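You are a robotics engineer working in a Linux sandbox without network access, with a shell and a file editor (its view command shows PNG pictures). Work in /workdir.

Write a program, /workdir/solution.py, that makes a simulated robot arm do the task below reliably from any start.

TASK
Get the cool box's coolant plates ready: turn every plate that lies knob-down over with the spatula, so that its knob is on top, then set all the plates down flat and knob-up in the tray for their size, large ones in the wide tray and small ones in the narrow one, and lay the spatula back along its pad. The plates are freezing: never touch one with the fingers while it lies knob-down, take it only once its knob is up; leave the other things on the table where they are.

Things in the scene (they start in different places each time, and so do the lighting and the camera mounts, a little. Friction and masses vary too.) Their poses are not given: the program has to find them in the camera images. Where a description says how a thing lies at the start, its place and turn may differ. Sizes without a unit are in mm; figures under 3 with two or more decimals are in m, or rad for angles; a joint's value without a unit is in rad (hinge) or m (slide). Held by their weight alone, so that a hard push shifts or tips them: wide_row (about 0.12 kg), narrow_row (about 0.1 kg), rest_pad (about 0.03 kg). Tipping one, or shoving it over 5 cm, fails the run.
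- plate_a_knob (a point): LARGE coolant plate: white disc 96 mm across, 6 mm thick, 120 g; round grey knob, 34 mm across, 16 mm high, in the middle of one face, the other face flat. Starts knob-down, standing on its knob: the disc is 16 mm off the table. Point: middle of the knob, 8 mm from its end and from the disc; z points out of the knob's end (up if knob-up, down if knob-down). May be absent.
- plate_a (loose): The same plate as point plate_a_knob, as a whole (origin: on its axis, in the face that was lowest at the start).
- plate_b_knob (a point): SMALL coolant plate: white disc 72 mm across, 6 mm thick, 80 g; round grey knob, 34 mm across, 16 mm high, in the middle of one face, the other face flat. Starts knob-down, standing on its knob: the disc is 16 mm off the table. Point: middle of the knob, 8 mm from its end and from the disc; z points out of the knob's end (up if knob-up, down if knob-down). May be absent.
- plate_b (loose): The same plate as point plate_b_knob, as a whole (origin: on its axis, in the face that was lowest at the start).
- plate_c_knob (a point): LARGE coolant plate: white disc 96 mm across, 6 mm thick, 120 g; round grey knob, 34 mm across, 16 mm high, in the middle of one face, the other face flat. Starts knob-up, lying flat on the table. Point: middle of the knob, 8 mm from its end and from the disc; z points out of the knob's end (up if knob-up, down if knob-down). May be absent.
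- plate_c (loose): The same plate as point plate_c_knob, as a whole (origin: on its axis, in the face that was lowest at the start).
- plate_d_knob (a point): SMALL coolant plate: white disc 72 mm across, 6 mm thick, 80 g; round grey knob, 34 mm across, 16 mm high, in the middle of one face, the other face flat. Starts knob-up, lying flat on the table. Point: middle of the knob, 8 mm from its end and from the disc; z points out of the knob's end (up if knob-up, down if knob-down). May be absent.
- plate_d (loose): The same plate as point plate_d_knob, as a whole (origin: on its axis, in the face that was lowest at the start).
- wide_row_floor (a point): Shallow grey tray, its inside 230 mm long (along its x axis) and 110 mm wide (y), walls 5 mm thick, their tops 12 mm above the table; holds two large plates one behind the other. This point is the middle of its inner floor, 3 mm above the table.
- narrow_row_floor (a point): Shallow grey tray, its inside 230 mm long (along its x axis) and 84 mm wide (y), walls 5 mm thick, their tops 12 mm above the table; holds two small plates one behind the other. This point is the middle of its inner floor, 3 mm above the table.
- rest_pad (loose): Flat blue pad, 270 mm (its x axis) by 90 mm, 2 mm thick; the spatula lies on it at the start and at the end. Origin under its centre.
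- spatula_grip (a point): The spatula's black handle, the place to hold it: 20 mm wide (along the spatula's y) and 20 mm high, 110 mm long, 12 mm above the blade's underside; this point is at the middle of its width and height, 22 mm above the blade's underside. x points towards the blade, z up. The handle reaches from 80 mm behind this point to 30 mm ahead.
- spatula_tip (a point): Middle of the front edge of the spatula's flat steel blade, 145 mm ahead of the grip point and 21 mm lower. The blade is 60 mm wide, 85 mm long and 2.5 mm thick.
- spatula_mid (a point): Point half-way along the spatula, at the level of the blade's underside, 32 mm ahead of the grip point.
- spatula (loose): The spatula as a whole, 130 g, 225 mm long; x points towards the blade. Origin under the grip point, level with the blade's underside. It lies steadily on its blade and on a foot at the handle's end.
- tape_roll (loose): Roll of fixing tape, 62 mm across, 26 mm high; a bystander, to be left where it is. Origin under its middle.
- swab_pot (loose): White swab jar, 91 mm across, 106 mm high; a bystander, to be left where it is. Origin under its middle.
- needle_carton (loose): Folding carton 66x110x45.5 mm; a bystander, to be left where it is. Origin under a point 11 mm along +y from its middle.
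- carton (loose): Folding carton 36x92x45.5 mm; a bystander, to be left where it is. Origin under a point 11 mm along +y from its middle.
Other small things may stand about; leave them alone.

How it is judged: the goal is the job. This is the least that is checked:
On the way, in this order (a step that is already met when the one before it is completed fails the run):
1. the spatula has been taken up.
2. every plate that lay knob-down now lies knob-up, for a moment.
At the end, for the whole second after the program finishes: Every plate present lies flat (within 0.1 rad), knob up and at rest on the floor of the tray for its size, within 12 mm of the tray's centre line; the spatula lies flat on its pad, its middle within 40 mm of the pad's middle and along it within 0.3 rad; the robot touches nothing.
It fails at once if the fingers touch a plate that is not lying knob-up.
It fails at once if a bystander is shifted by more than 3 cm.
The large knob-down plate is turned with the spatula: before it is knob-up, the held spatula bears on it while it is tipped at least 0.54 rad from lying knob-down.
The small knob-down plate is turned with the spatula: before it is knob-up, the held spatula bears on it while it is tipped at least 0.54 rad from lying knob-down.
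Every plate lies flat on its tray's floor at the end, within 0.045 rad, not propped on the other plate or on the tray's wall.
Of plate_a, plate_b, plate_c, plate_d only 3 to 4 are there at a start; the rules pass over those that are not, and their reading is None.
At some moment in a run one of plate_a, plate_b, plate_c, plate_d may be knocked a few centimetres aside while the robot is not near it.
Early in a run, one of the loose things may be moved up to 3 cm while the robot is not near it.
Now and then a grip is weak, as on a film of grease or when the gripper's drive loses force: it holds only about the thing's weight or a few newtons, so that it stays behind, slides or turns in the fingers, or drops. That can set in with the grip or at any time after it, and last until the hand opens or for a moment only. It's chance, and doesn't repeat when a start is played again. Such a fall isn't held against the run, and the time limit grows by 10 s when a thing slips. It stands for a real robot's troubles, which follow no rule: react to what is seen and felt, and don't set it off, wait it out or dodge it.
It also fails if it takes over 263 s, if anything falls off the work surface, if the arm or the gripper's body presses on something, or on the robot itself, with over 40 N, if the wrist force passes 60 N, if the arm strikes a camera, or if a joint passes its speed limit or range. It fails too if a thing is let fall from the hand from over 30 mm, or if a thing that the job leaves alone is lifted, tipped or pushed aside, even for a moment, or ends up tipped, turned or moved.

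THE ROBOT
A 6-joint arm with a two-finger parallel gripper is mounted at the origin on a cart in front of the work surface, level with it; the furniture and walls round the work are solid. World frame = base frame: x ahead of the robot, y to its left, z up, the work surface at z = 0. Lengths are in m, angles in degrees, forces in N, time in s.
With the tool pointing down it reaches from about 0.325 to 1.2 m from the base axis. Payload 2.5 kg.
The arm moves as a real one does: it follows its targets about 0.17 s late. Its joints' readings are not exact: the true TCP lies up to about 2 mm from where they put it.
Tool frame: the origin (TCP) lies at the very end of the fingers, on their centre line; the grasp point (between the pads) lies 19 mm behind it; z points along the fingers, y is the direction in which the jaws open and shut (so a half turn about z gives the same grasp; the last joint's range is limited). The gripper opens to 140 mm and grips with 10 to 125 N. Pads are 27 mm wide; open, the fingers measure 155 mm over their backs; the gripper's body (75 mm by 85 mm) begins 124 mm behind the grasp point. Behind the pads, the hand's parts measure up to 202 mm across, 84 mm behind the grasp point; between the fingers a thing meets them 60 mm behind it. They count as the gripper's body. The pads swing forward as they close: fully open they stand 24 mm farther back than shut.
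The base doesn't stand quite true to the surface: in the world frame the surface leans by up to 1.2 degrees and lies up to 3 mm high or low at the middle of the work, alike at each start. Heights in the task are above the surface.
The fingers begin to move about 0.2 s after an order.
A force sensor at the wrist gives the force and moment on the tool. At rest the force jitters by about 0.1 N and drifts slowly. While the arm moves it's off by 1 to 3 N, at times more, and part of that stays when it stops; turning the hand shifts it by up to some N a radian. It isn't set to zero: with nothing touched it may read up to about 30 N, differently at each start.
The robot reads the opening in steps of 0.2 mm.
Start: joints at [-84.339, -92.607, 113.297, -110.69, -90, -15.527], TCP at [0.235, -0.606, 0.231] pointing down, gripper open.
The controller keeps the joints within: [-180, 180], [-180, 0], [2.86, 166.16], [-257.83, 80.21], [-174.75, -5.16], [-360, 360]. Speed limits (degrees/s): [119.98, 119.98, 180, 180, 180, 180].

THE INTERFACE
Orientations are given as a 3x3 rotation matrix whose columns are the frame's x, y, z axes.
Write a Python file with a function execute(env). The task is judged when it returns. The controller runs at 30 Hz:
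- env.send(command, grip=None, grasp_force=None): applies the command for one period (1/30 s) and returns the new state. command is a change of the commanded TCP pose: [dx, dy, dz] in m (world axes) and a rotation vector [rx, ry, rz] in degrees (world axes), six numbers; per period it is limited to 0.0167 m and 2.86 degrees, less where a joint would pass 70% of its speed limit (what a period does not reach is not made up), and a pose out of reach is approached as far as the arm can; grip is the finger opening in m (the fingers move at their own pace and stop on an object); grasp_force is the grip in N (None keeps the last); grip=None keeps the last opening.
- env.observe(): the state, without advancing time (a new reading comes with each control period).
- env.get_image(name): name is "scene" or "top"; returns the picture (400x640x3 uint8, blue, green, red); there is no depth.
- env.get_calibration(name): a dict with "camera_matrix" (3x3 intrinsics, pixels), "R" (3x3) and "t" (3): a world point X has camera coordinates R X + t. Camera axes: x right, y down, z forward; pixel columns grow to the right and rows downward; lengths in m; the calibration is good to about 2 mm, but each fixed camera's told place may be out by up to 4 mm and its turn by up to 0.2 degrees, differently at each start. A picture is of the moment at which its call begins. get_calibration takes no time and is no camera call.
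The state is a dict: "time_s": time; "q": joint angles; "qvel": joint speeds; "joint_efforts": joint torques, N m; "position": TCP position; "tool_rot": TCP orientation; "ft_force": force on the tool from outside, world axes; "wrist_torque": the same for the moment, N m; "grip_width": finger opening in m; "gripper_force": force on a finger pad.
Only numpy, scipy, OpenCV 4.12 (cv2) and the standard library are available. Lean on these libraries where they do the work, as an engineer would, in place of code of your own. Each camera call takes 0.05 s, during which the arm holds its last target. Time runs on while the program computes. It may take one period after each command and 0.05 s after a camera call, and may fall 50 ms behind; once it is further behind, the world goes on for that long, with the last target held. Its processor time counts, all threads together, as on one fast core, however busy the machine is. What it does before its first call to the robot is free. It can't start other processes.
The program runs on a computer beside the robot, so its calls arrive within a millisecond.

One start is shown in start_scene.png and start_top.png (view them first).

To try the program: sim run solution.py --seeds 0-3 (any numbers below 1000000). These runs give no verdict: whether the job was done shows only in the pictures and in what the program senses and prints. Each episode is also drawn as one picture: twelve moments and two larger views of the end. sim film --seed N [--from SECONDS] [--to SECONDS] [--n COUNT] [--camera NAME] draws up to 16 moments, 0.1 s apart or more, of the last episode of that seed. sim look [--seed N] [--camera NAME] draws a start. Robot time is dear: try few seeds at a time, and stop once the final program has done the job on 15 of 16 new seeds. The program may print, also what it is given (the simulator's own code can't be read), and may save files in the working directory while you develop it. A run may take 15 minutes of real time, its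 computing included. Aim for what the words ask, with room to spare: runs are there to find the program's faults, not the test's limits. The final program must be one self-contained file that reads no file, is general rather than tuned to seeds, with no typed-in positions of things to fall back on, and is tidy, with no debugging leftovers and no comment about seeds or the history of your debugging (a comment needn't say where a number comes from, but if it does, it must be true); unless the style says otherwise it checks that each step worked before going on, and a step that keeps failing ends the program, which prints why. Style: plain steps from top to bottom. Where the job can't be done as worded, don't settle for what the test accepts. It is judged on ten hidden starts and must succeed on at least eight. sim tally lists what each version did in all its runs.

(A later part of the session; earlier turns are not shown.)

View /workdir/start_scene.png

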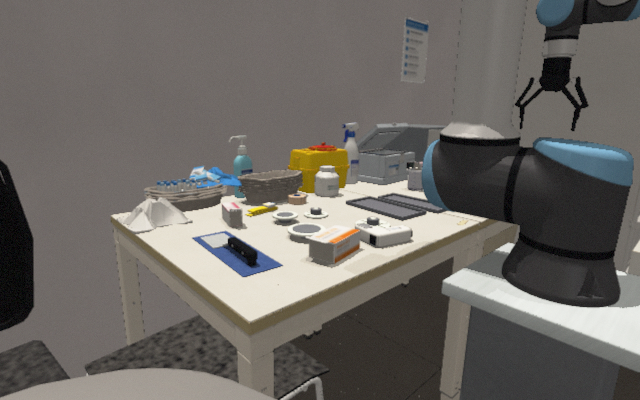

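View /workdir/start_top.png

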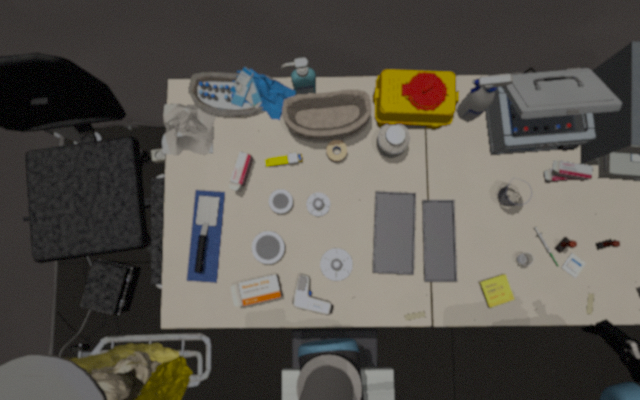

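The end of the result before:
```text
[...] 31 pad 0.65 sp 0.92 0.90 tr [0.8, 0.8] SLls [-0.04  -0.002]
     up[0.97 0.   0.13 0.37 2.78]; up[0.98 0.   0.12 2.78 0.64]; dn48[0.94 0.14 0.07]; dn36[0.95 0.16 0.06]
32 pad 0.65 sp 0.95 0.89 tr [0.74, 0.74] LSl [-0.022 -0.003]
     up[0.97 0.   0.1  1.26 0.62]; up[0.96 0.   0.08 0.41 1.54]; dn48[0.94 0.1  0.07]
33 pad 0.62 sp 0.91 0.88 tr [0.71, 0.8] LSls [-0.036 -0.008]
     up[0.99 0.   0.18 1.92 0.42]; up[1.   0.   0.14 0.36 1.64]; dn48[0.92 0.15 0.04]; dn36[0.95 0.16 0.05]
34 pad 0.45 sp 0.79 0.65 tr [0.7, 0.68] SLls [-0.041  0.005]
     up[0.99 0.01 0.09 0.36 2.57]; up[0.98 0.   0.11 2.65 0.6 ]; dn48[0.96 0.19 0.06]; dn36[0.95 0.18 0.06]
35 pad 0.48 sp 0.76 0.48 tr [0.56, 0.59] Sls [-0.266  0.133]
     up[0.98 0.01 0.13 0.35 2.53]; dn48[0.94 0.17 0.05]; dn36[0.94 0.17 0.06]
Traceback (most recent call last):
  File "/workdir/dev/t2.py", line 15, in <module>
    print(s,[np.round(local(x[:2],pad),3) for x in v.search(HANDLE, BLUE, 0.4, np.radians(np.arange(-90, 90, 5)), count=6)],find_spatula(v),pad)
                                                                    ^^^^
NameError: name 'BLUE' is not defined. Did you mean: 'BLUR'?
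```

```bash
cd /workdir; python3 - <<'E'
s=open('dev/b_vision.py').read()
s=s.replace("np.arange(0.22, 0.90, CELL), np.arange(-0.50, 0.58, CELL)","np.arange(0.25, 0.86, CELL), np.arange(-0.50, 0.54, CELL)")
a=s.index('def find_spatula');b=s.index('def knob_up_plates')
s=s[:a]+'''def find_spatula(view):
    """The pose of the grip point: a black bar with a blade ahead of it, on the pad or off it."""
    def score(pose):
        return (0.7 * view.match(HANDLE, pose, BRIGHTEST, 0.3)
                + 0.3 * view.match_any(BLADE, pose, 0.3)
                + 0.4 * max(view.match(HANDLE, pose, BLUENESS, 0.3), 0))

    headings = np.radians(np.arange(-90, 90, 6))
    guesses = (view.search(HANDLE, BLUENESS, 0.2, headings, count=6)
               + view.search(HANDLE, BRIGHTEST, 0.2, headings, count=6))
    guesses += [np.append(placed([TAIL_X + 0.030, 0], pose), pose[2] + np.pi) for pose in guesses]
    pose = best_fit("spatula", score, sorted(guesses, key=score)[-6:], 0.65)
    return np.append(pose[:2], wrapped(pose[2]))


'''+s[b:]
open('dev/b_vision.py','w').write(s)
s=open('dev/a_head.py').read()
s=s.replace("def turned(","def wrapped(angle):\n    return (angle + np.pi) % (2 * np.pi) - np.pi\n\n\ndef turned(")
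open('dev/a_head.py','w').write(s)
E
cat > dev/c_plan.py <<'E'
# ---------------------------------------------------------------- planning

def within(pose, length, width):
    """The grid cells inside a rectangle."""
    return np.all(np.abs(local(GRID, pose)) < (length / 2, width / 2), axis=-1)


def clutter(view, plates, pad, ignore=False):
    """The grid cells on the outline of anything but the plates and the pad."""
    plan = cv2.GaussianBlur(view.colours(GRID, TRAY_TOP), (0, 0), 0.7)
    edges = np.linalg.norm(np.gradient(plan, axis=(0, 1)), axis=(0, 3)) > 0.03
    edges &= ~(within(pad, PAD_LENGTH + 0.024, PAD_WIDTH + 0.024) | ignore)
    outside = np.min([distance(GRID, plate.xy) - plate.size for plate in plates], axis=0)
    edges &= outside > 0.010
    # Specks are dirt, and a line that stays close beside a plate is its shadow.
    labels, count = ndimage.label(edges, np.ones((3, 3)))
    index = np.arange(1, count + 1)
    real = (ndimage.sum(edges, labels, index) > 20) & (ndimage.maximum(outside, labels, index) > 0.04)
    return np.isin(labels, index[real])


def without_arm_shadow(now, earlier):
    """Drop outlines that were not there with the arm elsewhere, allowing for a shifted thing."""
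    for cells in earlier:
        now = now & (ndimage.distance_transform_edt(~cells) * CELL < 0.035)
    return now


def tipping_geometry(size):
    """The tilt at which the far rim meets the table, and how far ahead of the axis it does so."""
    return np.arctan2(KNOB_H, size - KNOB_R), KNOB_R + np.hypot(KNOB_H, size - KNOB_R)


def landing(plate, heading):
    """The plate after it has been turned over towards a heading."""
    ahead = tipping_geometry(plate.size)[1] + DISC + plate.size
    return Plate(plate.xy + ahead * unit(heading), plate.size, True)


def lifting_arc(size):
    """(ahead, height) of the spot the tip lifts, as the plate rolls over its knob and its rim."""
    rim_tilt, rim_ahead = tipping_geometry(size)
    arc = []
    for tilt in np.radians(np.arange(0, 111, 2)):
        if tilt < rim_tilt:
            pivot, arm = KNOB_R, (-LIFT_R[size] - KNOB_R, KNOB_H)
        elif tilt < np.pi / 2:
            pivot, arm = rim_ahead, (-LIFT_R[size] - size, 0)
        else:
            pivot, arm = rim_ahead + DISC, (-LIFT_R[size] - size, -DISC)
        arc.append(turned(arm, -tilt) + (pivot, 0))
    return np.array(arc)


class Lanes:
    """How much room there is to turn a plate over, for each heading of the spatula."""

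    HEADINGS = np.radians(np.arange(-180, 180, 5))
    PLENTY = 0.045

    def __init__(self, cells, pad):
        self.to_clutter = ndimage.distance_transform_edt(~cells) * CELL
        self.to_pad = ndimage.distance_transform_edt(~within(pad, PAD_LENGTH, PAD_WIDTH)) * CELL

    def room(self, plate, others):
        def spots(start, stop, sideways=(0,)):
            lane = [(x, y) for x in np.linspace(start, stop, 12) for y in sideways]
            return np.array([plate.xy + turned(lane, heading) for heading in self.HEADINGS])

        def gap(field, xy):
            cells = np.moveaxis((xy - GRID[0, 0]) / CELL, -1, 0)
            return ndimage.map_coordinates(field, cells, order=1).min(axis=1)

        tip = -plate.size - STAND_OFF
        edges = (-BLADE_WIDTH / 2, 0, BLADE_WIDTH / 2)
        far = distance(landing(plate, 0).xy, plate.xy) + NUDGE
        fall = spots(far - plate.size, far + 0.010)
        blade, handle = spots(tip - 0.085, 0, edges), spots(tip - 0.215, tip - 0.085)
        low_blade = spots(tip - 0.030, 0, edges)
        # Meeting the pad or a plate does less harm than meeting a bystander, hence the allowances.
        gaps = [gap(self.to_clutter, fall) - plate.size, gap(self.to_clutter, blade),
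                gap(self.to_clutter, handle), gap(self.to_pad, fall) - plate.size + 0.025]
        for other in others:
            gaps.append(distance(fall, other.xy).min(axis=1) - plate.size - other.size + 0.015)
            gaps.append(distance(low_blade, other.xy).min(axis=1) - other.size + 0.015)
            top = KNOB_R if other.knob_up else other.size
            gaps.append(distance(blade, other.xy).min(axis=1) - top + 0.010)
        return np.minimum(np.min(gaps, axis=0), self.PLENTY) + 0.02 * np.min(gaps, axis=0)

    def choose(self, plates):
        """(room, plate, heading) of the turn to do next, leaving room for those after it."""
        best = (-np.inf, None, None)
        for plate in plates:
            if plate.knob_up:
                continue
            others = [other for other in plates if other is not plate]
            rooms = self.room(plate, others)
            for k in np.argsort(-rooms)[:16]:
                room = rooms[k]
                if room > best[0] and not all(other.knob_up for other in others):
                    room = min(room, self.choose(others + [landing(plate, self.HEADINGS[k])])[0])
                if room > best[0]:
                    best = (room, plate, self.HEADINGS[k])
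        return best


E
cat > dev/t3.py <<'E'
exec(open('dev/t.py').read().split("if __name__")[0]); exec(open('dev/c_plan.py').read())
T=[]
for s in range(36):
    v=View(Env(pickle.load(open(f'dev/start{s}.pkl','rb'))),3)
    pl=find_plates(v);pad=find_pad(v);sp=find_spatula(v)
    c=clutter(v,pl,pad);t=time.time();L=Lanes(c,pad)
    im=np.clip(np.exp(v.colours(GRID,.012)[...,:3]),0,255).astype('u1');im[c]=(0,0,160);im=cv2.resize(im,None,fx=2,fy=2,interpolation=0)
    px=lambda xy:tuple(((xy-GRID[0,0])/CELL*2)[::-1].astype(int).tolist())
    out=[]; r0=L.choose([p for p in pl if not p.knob_up])[0]
    while not all(p.knob_up for p in pl):
        r,p,h=L.choose(pl); n=landing(p,h); pl=[q for q in pl if q is not p]+[n]; out.append((round(r*1000),round(np.degrees(h))))
        cv2.circle(im,px(n.xy),int(p.size/CELL*2),(255,0,0),2); cv2.line(im,px(p.xy),px(p.xy-unit(h)*(p.size+.235)),(0,120,0),2)
    print(s,local(sp[:2],pad),out,round(r0*1000),round(time.time()-t,2))
    im=np.ascontiguousarray(im[::-1,::-1][:,:500]); cv2.putText(im,str(s)+str(out),(5,20),0,.7,(255,255,255),2);T.append(cv2.resize(im,None,fx=.66,fy=.66,interpolation=cv2.INTER_AREA))
cv2.imwrite('dev/o.png',np.vstack([np.hstack(T[i:i+6]) for i in range(0,36,6)]))
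E
python3 dev/t3.py
```

View /workdir/dev/o.png

```text
0 [-0.044  0.003] [(2, 50)] 46 0.02
1 [-0.024 -0.004] [(15, 75), (15, 60)] 46 0.1
2 [-0.029 -0.002] [(21, 45)] 46 0.02
3 [-0.03   0.003] [(3, 50), (3, -100)] 21 0.06
4 [-0.022  0.005] [(26, -120), (29, -70)] 26 0.05
5 [-0.02   0.006] [(20, -110), (21, -155)] 20 0.12
6 [-0.021  0.004] [(18, -80), (18, -155)] 23 0.11
7 [-0.033 -0.002] [(0, -180), (7, -75)] 0 0.09
8 [-0.039  0.004] [(20, -100), (20, -80)] 28 0.09
9 [-0.024  0.006] [(12, -130), (12, -100)] 12 0.07
10 [-0.026  0.005] [(10, -75), (10, -50)] 10 0.11
11 [-0.037 -0.006] [(0, -75), (9, -70)] 0 0.04
12 [-0.037 -0.001] [(4, -155)] 25 0.02
13 [-0.034  0.004] [(28, -95), (28, -50)] 28 0.04
14 [-0.025 -0.003] [(46, -110)] 46 0.02
15 [-0.02  -0.008] [(32, 50), (32, -60)] 32 0.07
16 [-0.027  0.005] [(3, 55)] 38 0.02
17 [-0.019  0.004] [(15, -50)] 46 0.02
18 [-0.037  0.001] [(17, -65), (17, -85)] 17 0.08
19 [-0.029  0.002] [(34, 125)] 34 0.02
20 [-0.042 -0.007] [(0, -40)] 0 0.02
21 [-0.04   0.006] [(4, 85)] 4 0.02
22 [-0.036 -0.006] [(21, 85), (21, 55)] 30 0.05
23 [-0.032 -0.002] [(-22, 0), (24, -95)] -22 0.12
24 [-0.044  0.003] [(28, -110)] 36 0.02
25 [-0.025 -0.007] [(0, -55)] 0 0.02
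26 [-0.031 -0.006] [(0, 120), (0, -180)] 0 0.11
27 [-0.028  0.003] [(30, -90), (30, 85)] 45 0.04
28 [-0.043  0.007] [(1, -80), (25, -80)] 1 0.11
29 [-0.022  0.   ] [(32, -75)] 34 0.02
30 [-0.035  0.   ] [(0, -180), (12, 135)] 4 0.09
31 [-0.04  -0.003] [(0, 125), (0, -180)] 31 0.06
32 [-0.021 -0.003] [(23, 130)] 46 0.02
33 [-0.035 -0.008] [(0, -150), (33, -110)] 8 0.12
34 [-0.041  0.005] [(30, -60), (30, -95)] 30 0.05
35 [-0.036 -0.009] [(8, -90), (8, -130)] 30 0.07
```

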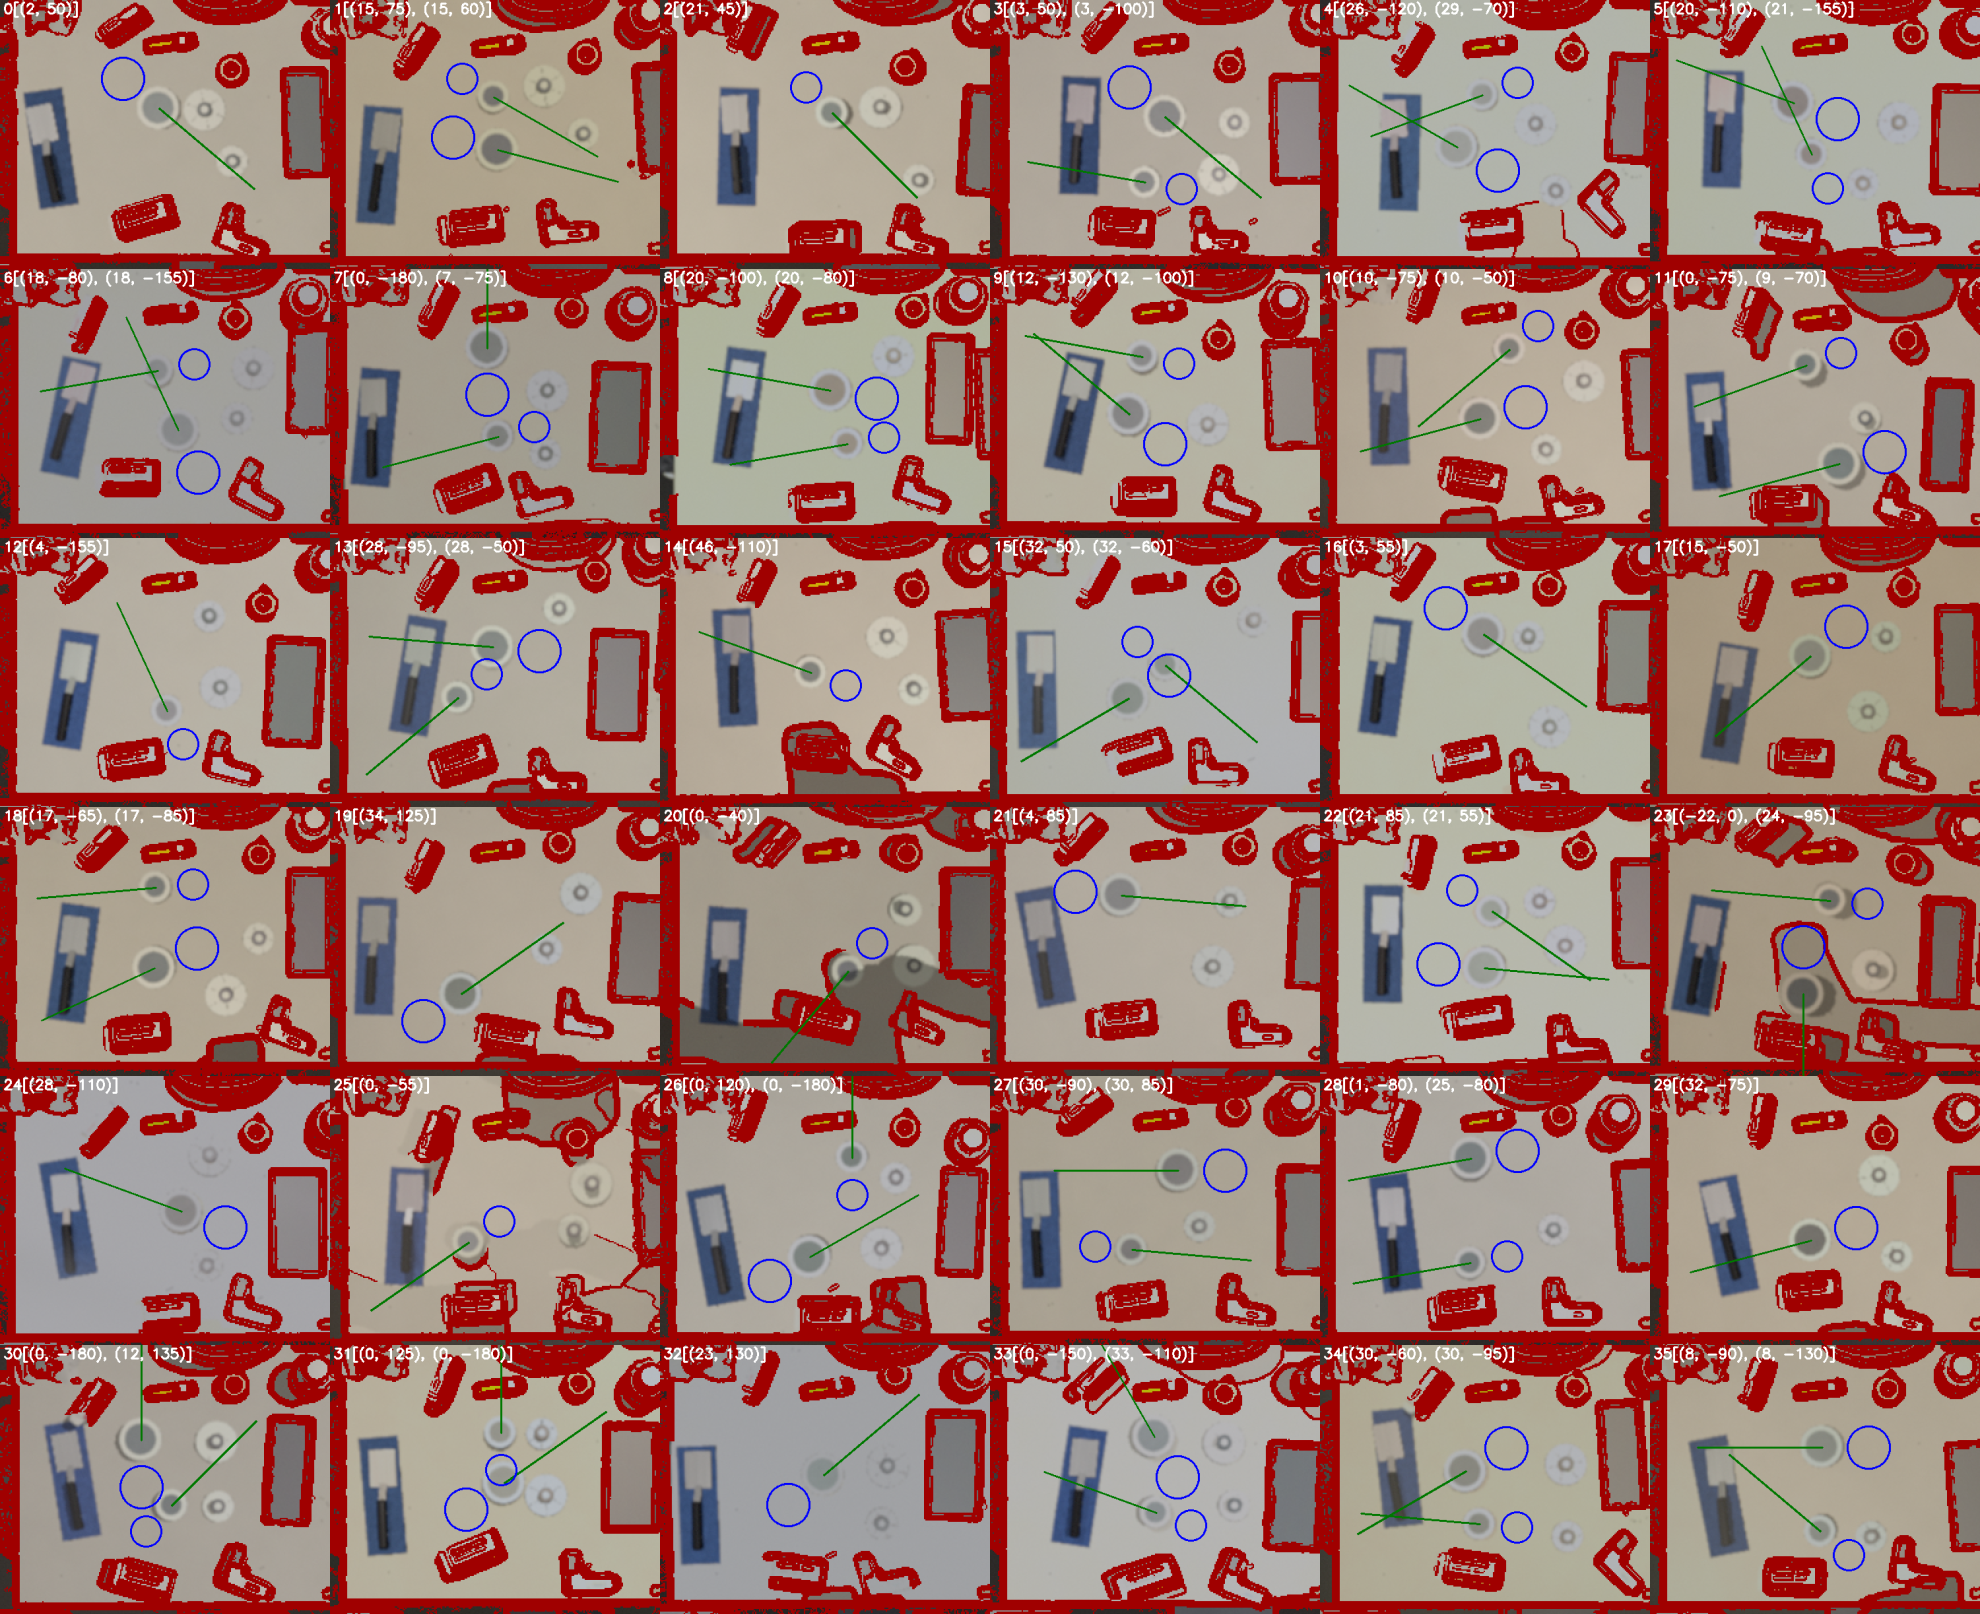

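```bash
cd /workdir; python3 - <<'E'
s=open('dev/c_plan.py').read()
a=s.index('class Lanes');b=s.index('    def choose')
s=s[:a]+'''class Lanes:
    """How much room there is to turn a plate over, for each heading of the spatula."""

    HEADINGS = np.radians(np.arange(-180, 180, 5))
    PLENTY = 0.040

    def __init__(self, cells, pad):
        # The handle passes over small things, but not over those as broad as the jar, nor over
        # what stands at the back of the table.
        solid = np.pad(cells, ((0, 40), (0, 0)), constant_values=True)
        solid = ndimage.binary_fill_holes(solid | ndimage.binary_closing(solid, iterations=2))
        bulky = distance_to(distance_to(~solid) > 0.046)[:len(GRID_X)] - 0.046
        self.to_clutter, self.to_bulky = distance_to(cells), bulky
        self.to_pad = distance_to(within(pad, PAD_LENGTH, PAD_WIDTH))

    def room(self, plate, others):
        def spots(start, stop, sideways=(0,)):
            lane = [(x, y) for x in np.linspace(start, stop, 12) for y in sideways]
            return np.array([plate.xy + turned(lane, heading) for heading in self.HEADINGS])

        def gap(field, xy):
            cells = np.moveaxis((xy - GRID[0, 0]) / CELL, -1, 0)
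            return ndimage.map_coordinates(field, cells, order=1, mode="nearest").min(axis=1)

        tip, half = -plate.size - STAND_OFF, BLADE_WIDTH / 2
        far = distance(landing(plate, 0).xy, plate.xy)
        fall = spots(far - plate.size, far + 0.010)
        blade, handle = spots(tip - 0.080, -plate.size), spots(tip - 0.210, tip - 0.100)
        hand = spots(tip - TIP_X, tip - TIP_X)[:, 0]
        gaps = [gap(self.to_clutter, fall) - plate.size,
                gap(self.to_clutter, blade) - half,
                np.maximum(gap(self.to_clutter, handle), 0.020),
                gap(self.to_bulky, handle) - 0.030,
                np.where((hand[:, 0] > NEAREST_X) & (hand[:, 1] < GRID_Y[-1]), 1, -1)]
        # Brushing the pad or a plate does less harm than a bystander, hence the allowances.
        gaps.append(gap(self.to_pad, fall) - plate.size + 0.020)
        low_blade = spots(tip - 0.020, -plate.size, (-half, 0, half))
        whole_blade = spots(tip - 0.070, -plate.size, (-half, 0, half))
        for other in others:
            top = KNOB_R if other.knob_up else other.size
            gaps += [distance(fall, other.xy).min(axis=1) - plate.size - other.size + 0.012,
                     distance(low_blade, other.xy).min(axis=1) - other.size + 0.008,
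                     distance(whole_blade, other.xy).min(axis=1) - top + 0.005]
        gaps = np.minimum(gaps, self.PLENTY)
        return gaps.min(axis=0) + 0.1 * (gaps.mean(axis=0) - self.PLENTY)

'''+s[b:]
s=s.replace("def clutter(",'''def distance_to(cells):
    return ndimage.distance_transform_edt(~cells) * CELL


def clutter(''').replace("(ndimage.distance_transform_edt(~cells) * CELL < 0.035)","(distance_to(cells) < 0.035)")
s=s.replace("ahead = tipping_geometry(plate.size)[1]","ahead = NUDGE + tipping_geometry(plate.size)[1]")
s=s.replace('''                if room > best[0]:
                    best = (room, plate, self.HEADINGS[k])''','''                if room > best[0]:
                    best = (room, plate, self.HEADINGS[k])''')
open('dev/c_plan.py','w').write(s)
s=open('dev/a_head.py').read()
s=s.replace("np.radians(18) ","np.radians(20) ").replace("\nPlate = ","NEAREST_X = 0.35          # the hand works no nearer to the base than this\n\nPlate = ").replace("NUDGE = 0.012","NUDGE = 0.010")
open('dev/a_head.py','w').write(s)
E
sed -i 's/im\[c\]=(0,0,160);/im[c]=(0,0,160);im[L.to_bulky<0]=(0,160,160);/' dev/t3.py; python3 dev/t3.py
```

View /workdir/dev/o.png

```text
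0 [-0.044  0.003] [(-78, 140)] -78 0.03
1 [-0.024 -0.004] [(-77, 95), (-77, 55)] -77 0.1
2 [-0.029 -0.002] [(-77, 50)] -78 0.02
3 [-0.03   0.003] [(-77, 50), (-77, -125)] -78 0.08
4 [-0.022  0.005] [(-77, -125), (-77, -70)] -78 0.05
5 [-0.02   0.006] [(-77, -80), (-77, 120)] -78 0.15
6 [-0.021  0.004] [(-77, -75), (-77, -155)] -78 0.1
7 [-0.033 -0.002] [(-77, -65), (-77, -95)] -78 0.11
8 [-0.039  0.004] [(14, -100), (14, -80)] 28 0.11
9 [-0.024  0.006] [(-77, -70), (-77, -55)] -78 0.12
10 [-0.026  0.005] [(-77, -75), (-77, -50)] -78 0.11
11 [-0.037 -0.006] [(-77, -155), (-77, -85)] -78 0.09
12 [-0.037 -0.001] [(-77, -155)] -78 0.02
13 [-0.034  0.004] [(-77, -95), (-77, -55)] -77 0.05
14 [-0.025 -0.003] [(-77, -115)] -78 0.02
15 [-0.02  -0.008] [(-77, 45), (-77, -60)] -77 0.08
16 [-0.027  0.005] [(-78, -170)] -78 0.02
17 [-0.019  0.004] [(-77, -55)] -78 0.02
18 [-0.037  0.001] [(-77, -65), (-77, -75)] -78 0.12
19 [-0.029  0.002] [(-77, 125)] -78 0.02
20 [-0.042 -0.007] [(-78, -135)] -80 0.02
21 [-0.04   0.006] [(-77, -90)] -78 0.02
22 [-0.036 -0.006] [(-77, 80), (-77, 55)] -77 0.08
23 [-0.032 -0.002] [(-78, -125), (-77, -100)] -79 0.16
24 [-0.044  0.003] [(-77, -100)] -78 0.03
25 [-0.025 -0.007] [(-78, -120)] -79 0.03
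26 [-0.031 -0.006] [(-77, 135), (-77, -35)] -78 0.09
27 [-0.028  0.003] [(-77, -90), (-77, 90)] -77 0.07
28 [-0.043  0.007] [(-77, 45), (-77, -80)] -78 0.14
29 [-0.022  0.   ] [(-77, -75)] -78 0.03
30 [-0.035  0.   ] [(-77, 140), (-77, -165)] -78 0.11
31 [-0.04  -0.003] [(-77, -75), (-77, 25)] -77 0.1
32 [-0.021 -0.003] [(-77, 50)] -78 0.03
33 [-0.035 -0.008] [(-77, -45), (-77, -115)] -78 0.17
34 [-0.041  0.005] [(-77, -55), (-77, -90)] -78 0.1
35 [-0.036 -0.009] [(-77, -90), (-77, -150)] -77 0.12
```

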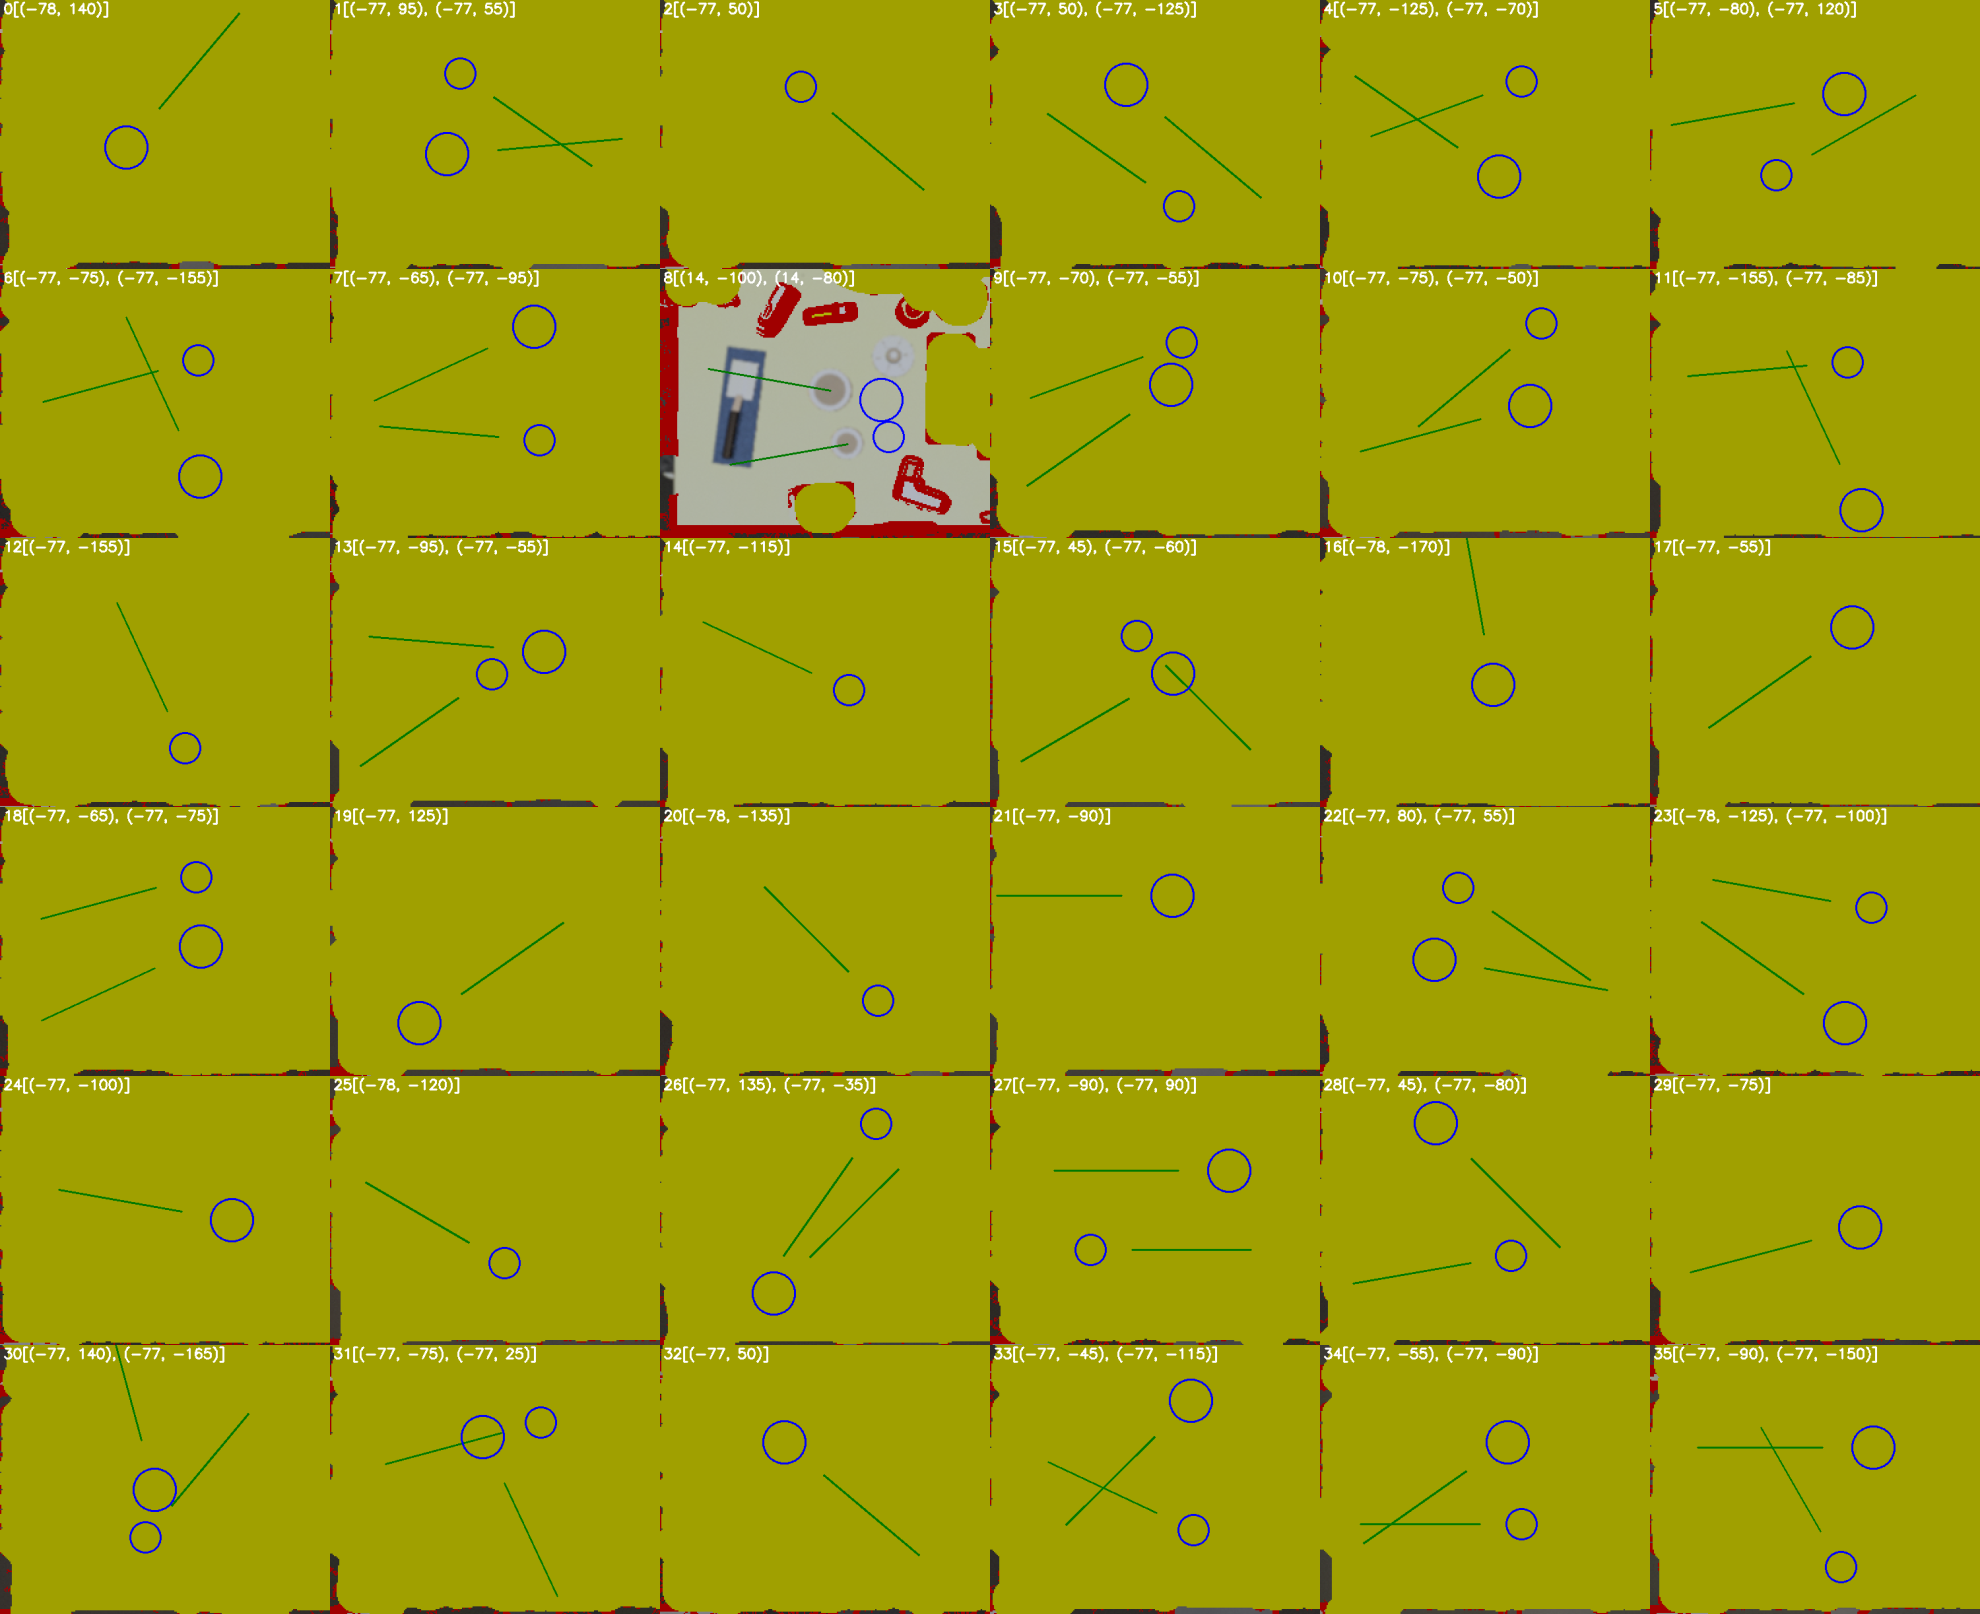

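```bash
cd /workdir; python3 - <<'E'
s=open('dev/c_plan.py').read()
s=s.replace('''        solid = np.pad(cells, ((0, 40), (0, 0)), constant_values=True)
        solid = ndimage.binary_fill_holes(solid | ndimage.binary_closing(solid, iterations=2))
        bulky = distance_to(distance_to(~solid) > 0.046)[:len(GRID_X)] - 0.046
        self.to_clutter, self.to_bulky = distance_to(cells), bulky
''','''        regions, _ = ndimage.label(~(cells | ndimage.binary_closing(cells, iterations=2)))
        low = regions == 1 + np.argmax(np.bincount(regions.ravel())[1:])
        for size, tray in trays.items():
            low |= within(tray, TRAY_LENGTH + 0.020, TRAY_WIDTH[size] + 0.020)
        cores = distance_to(np.pad(low, ((0, 40), (0, 0)))) > 0.046
        self.to_bulky = distance_to(cores)[:len(GRID_X)] - 0.046
        self.to_clutter = distance_to(cells)
''').replace("def __init__(self, cells, pad)","def __init__(self, cells, pad, trays)")
open('dev/c_plan.py','w').write(s)
E
sed -i 's/L=Lanes(c,pad)/L=Lanes(c,pad,{k:find_tray(v,k) for k in TRAY})/' dev/t3.py; python3 dev/t3.py | cut -d']' -f2-
```

View /workdir/dev/o.png

```text
 [(0, 45)] 40 0.86
 [(13, 110), (13, 55)] 40 0.94
 [(18, 45)] 40 0.82
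 [(3, 50), (3, -100)] 20 0.88
 [(26, -120), (28, -70)] 26 0.84
 [(24, -70), (40, 120)] 24 0.93
 [(18, -75), (18, -155)] 23 0.92
 [(-1, -80), (12, 105)] -2 0.92
 [(20, 110), (38, -110)] 28 0.9
 [(11, -130), (11, -100)] 11 0.92
 [(10, -75), (10, -50)] 10 0.98
 [(-8, 95), (8, -70)] -9 0.88
 [(9, 90)] 24 0.82
 [(29, -95), (31, -55)] 31 0.85
 [(40, -105)] 40 0.81
 [(35, 45), (35, -60)] 35 0.87
 [(-3, 50)] 31 0.81
 [(12, -50)] 40 0.82
 [(20, -65), (20, 100)] 19 0.89
 [(31, 125)] 31 0.81
 [(-31, -75)] -31 0.81
 [(20, -90)] 19 0.79
 [(21, 85), (21, 55)] 29 0.86
 [(-31, -125), (23, -95)] -32 0.94
 [(29, -105)] 37 0.8
 [(-8, -75)] -9 0.8
 [(-6, 120), (-6, -35)] 5 0.89
 [(30, -90), (30, 85)] 40 0.82
 [(-2, -80), (24, -80)] -2 0.88
 [(30, -75)] 32 0.77
 [(-10, -65), (21, -160)] 19 0.9
 [(-4, 120), (-4, -50)] 30 0.86
 [(25, 55)] 40 0.76
 [(-22, 80), (35, -110)] 7 0.9
 [(29, -60), (29, -95)] 29 0.8
 [(5, -90), (5, -130)] 30 0.84
```

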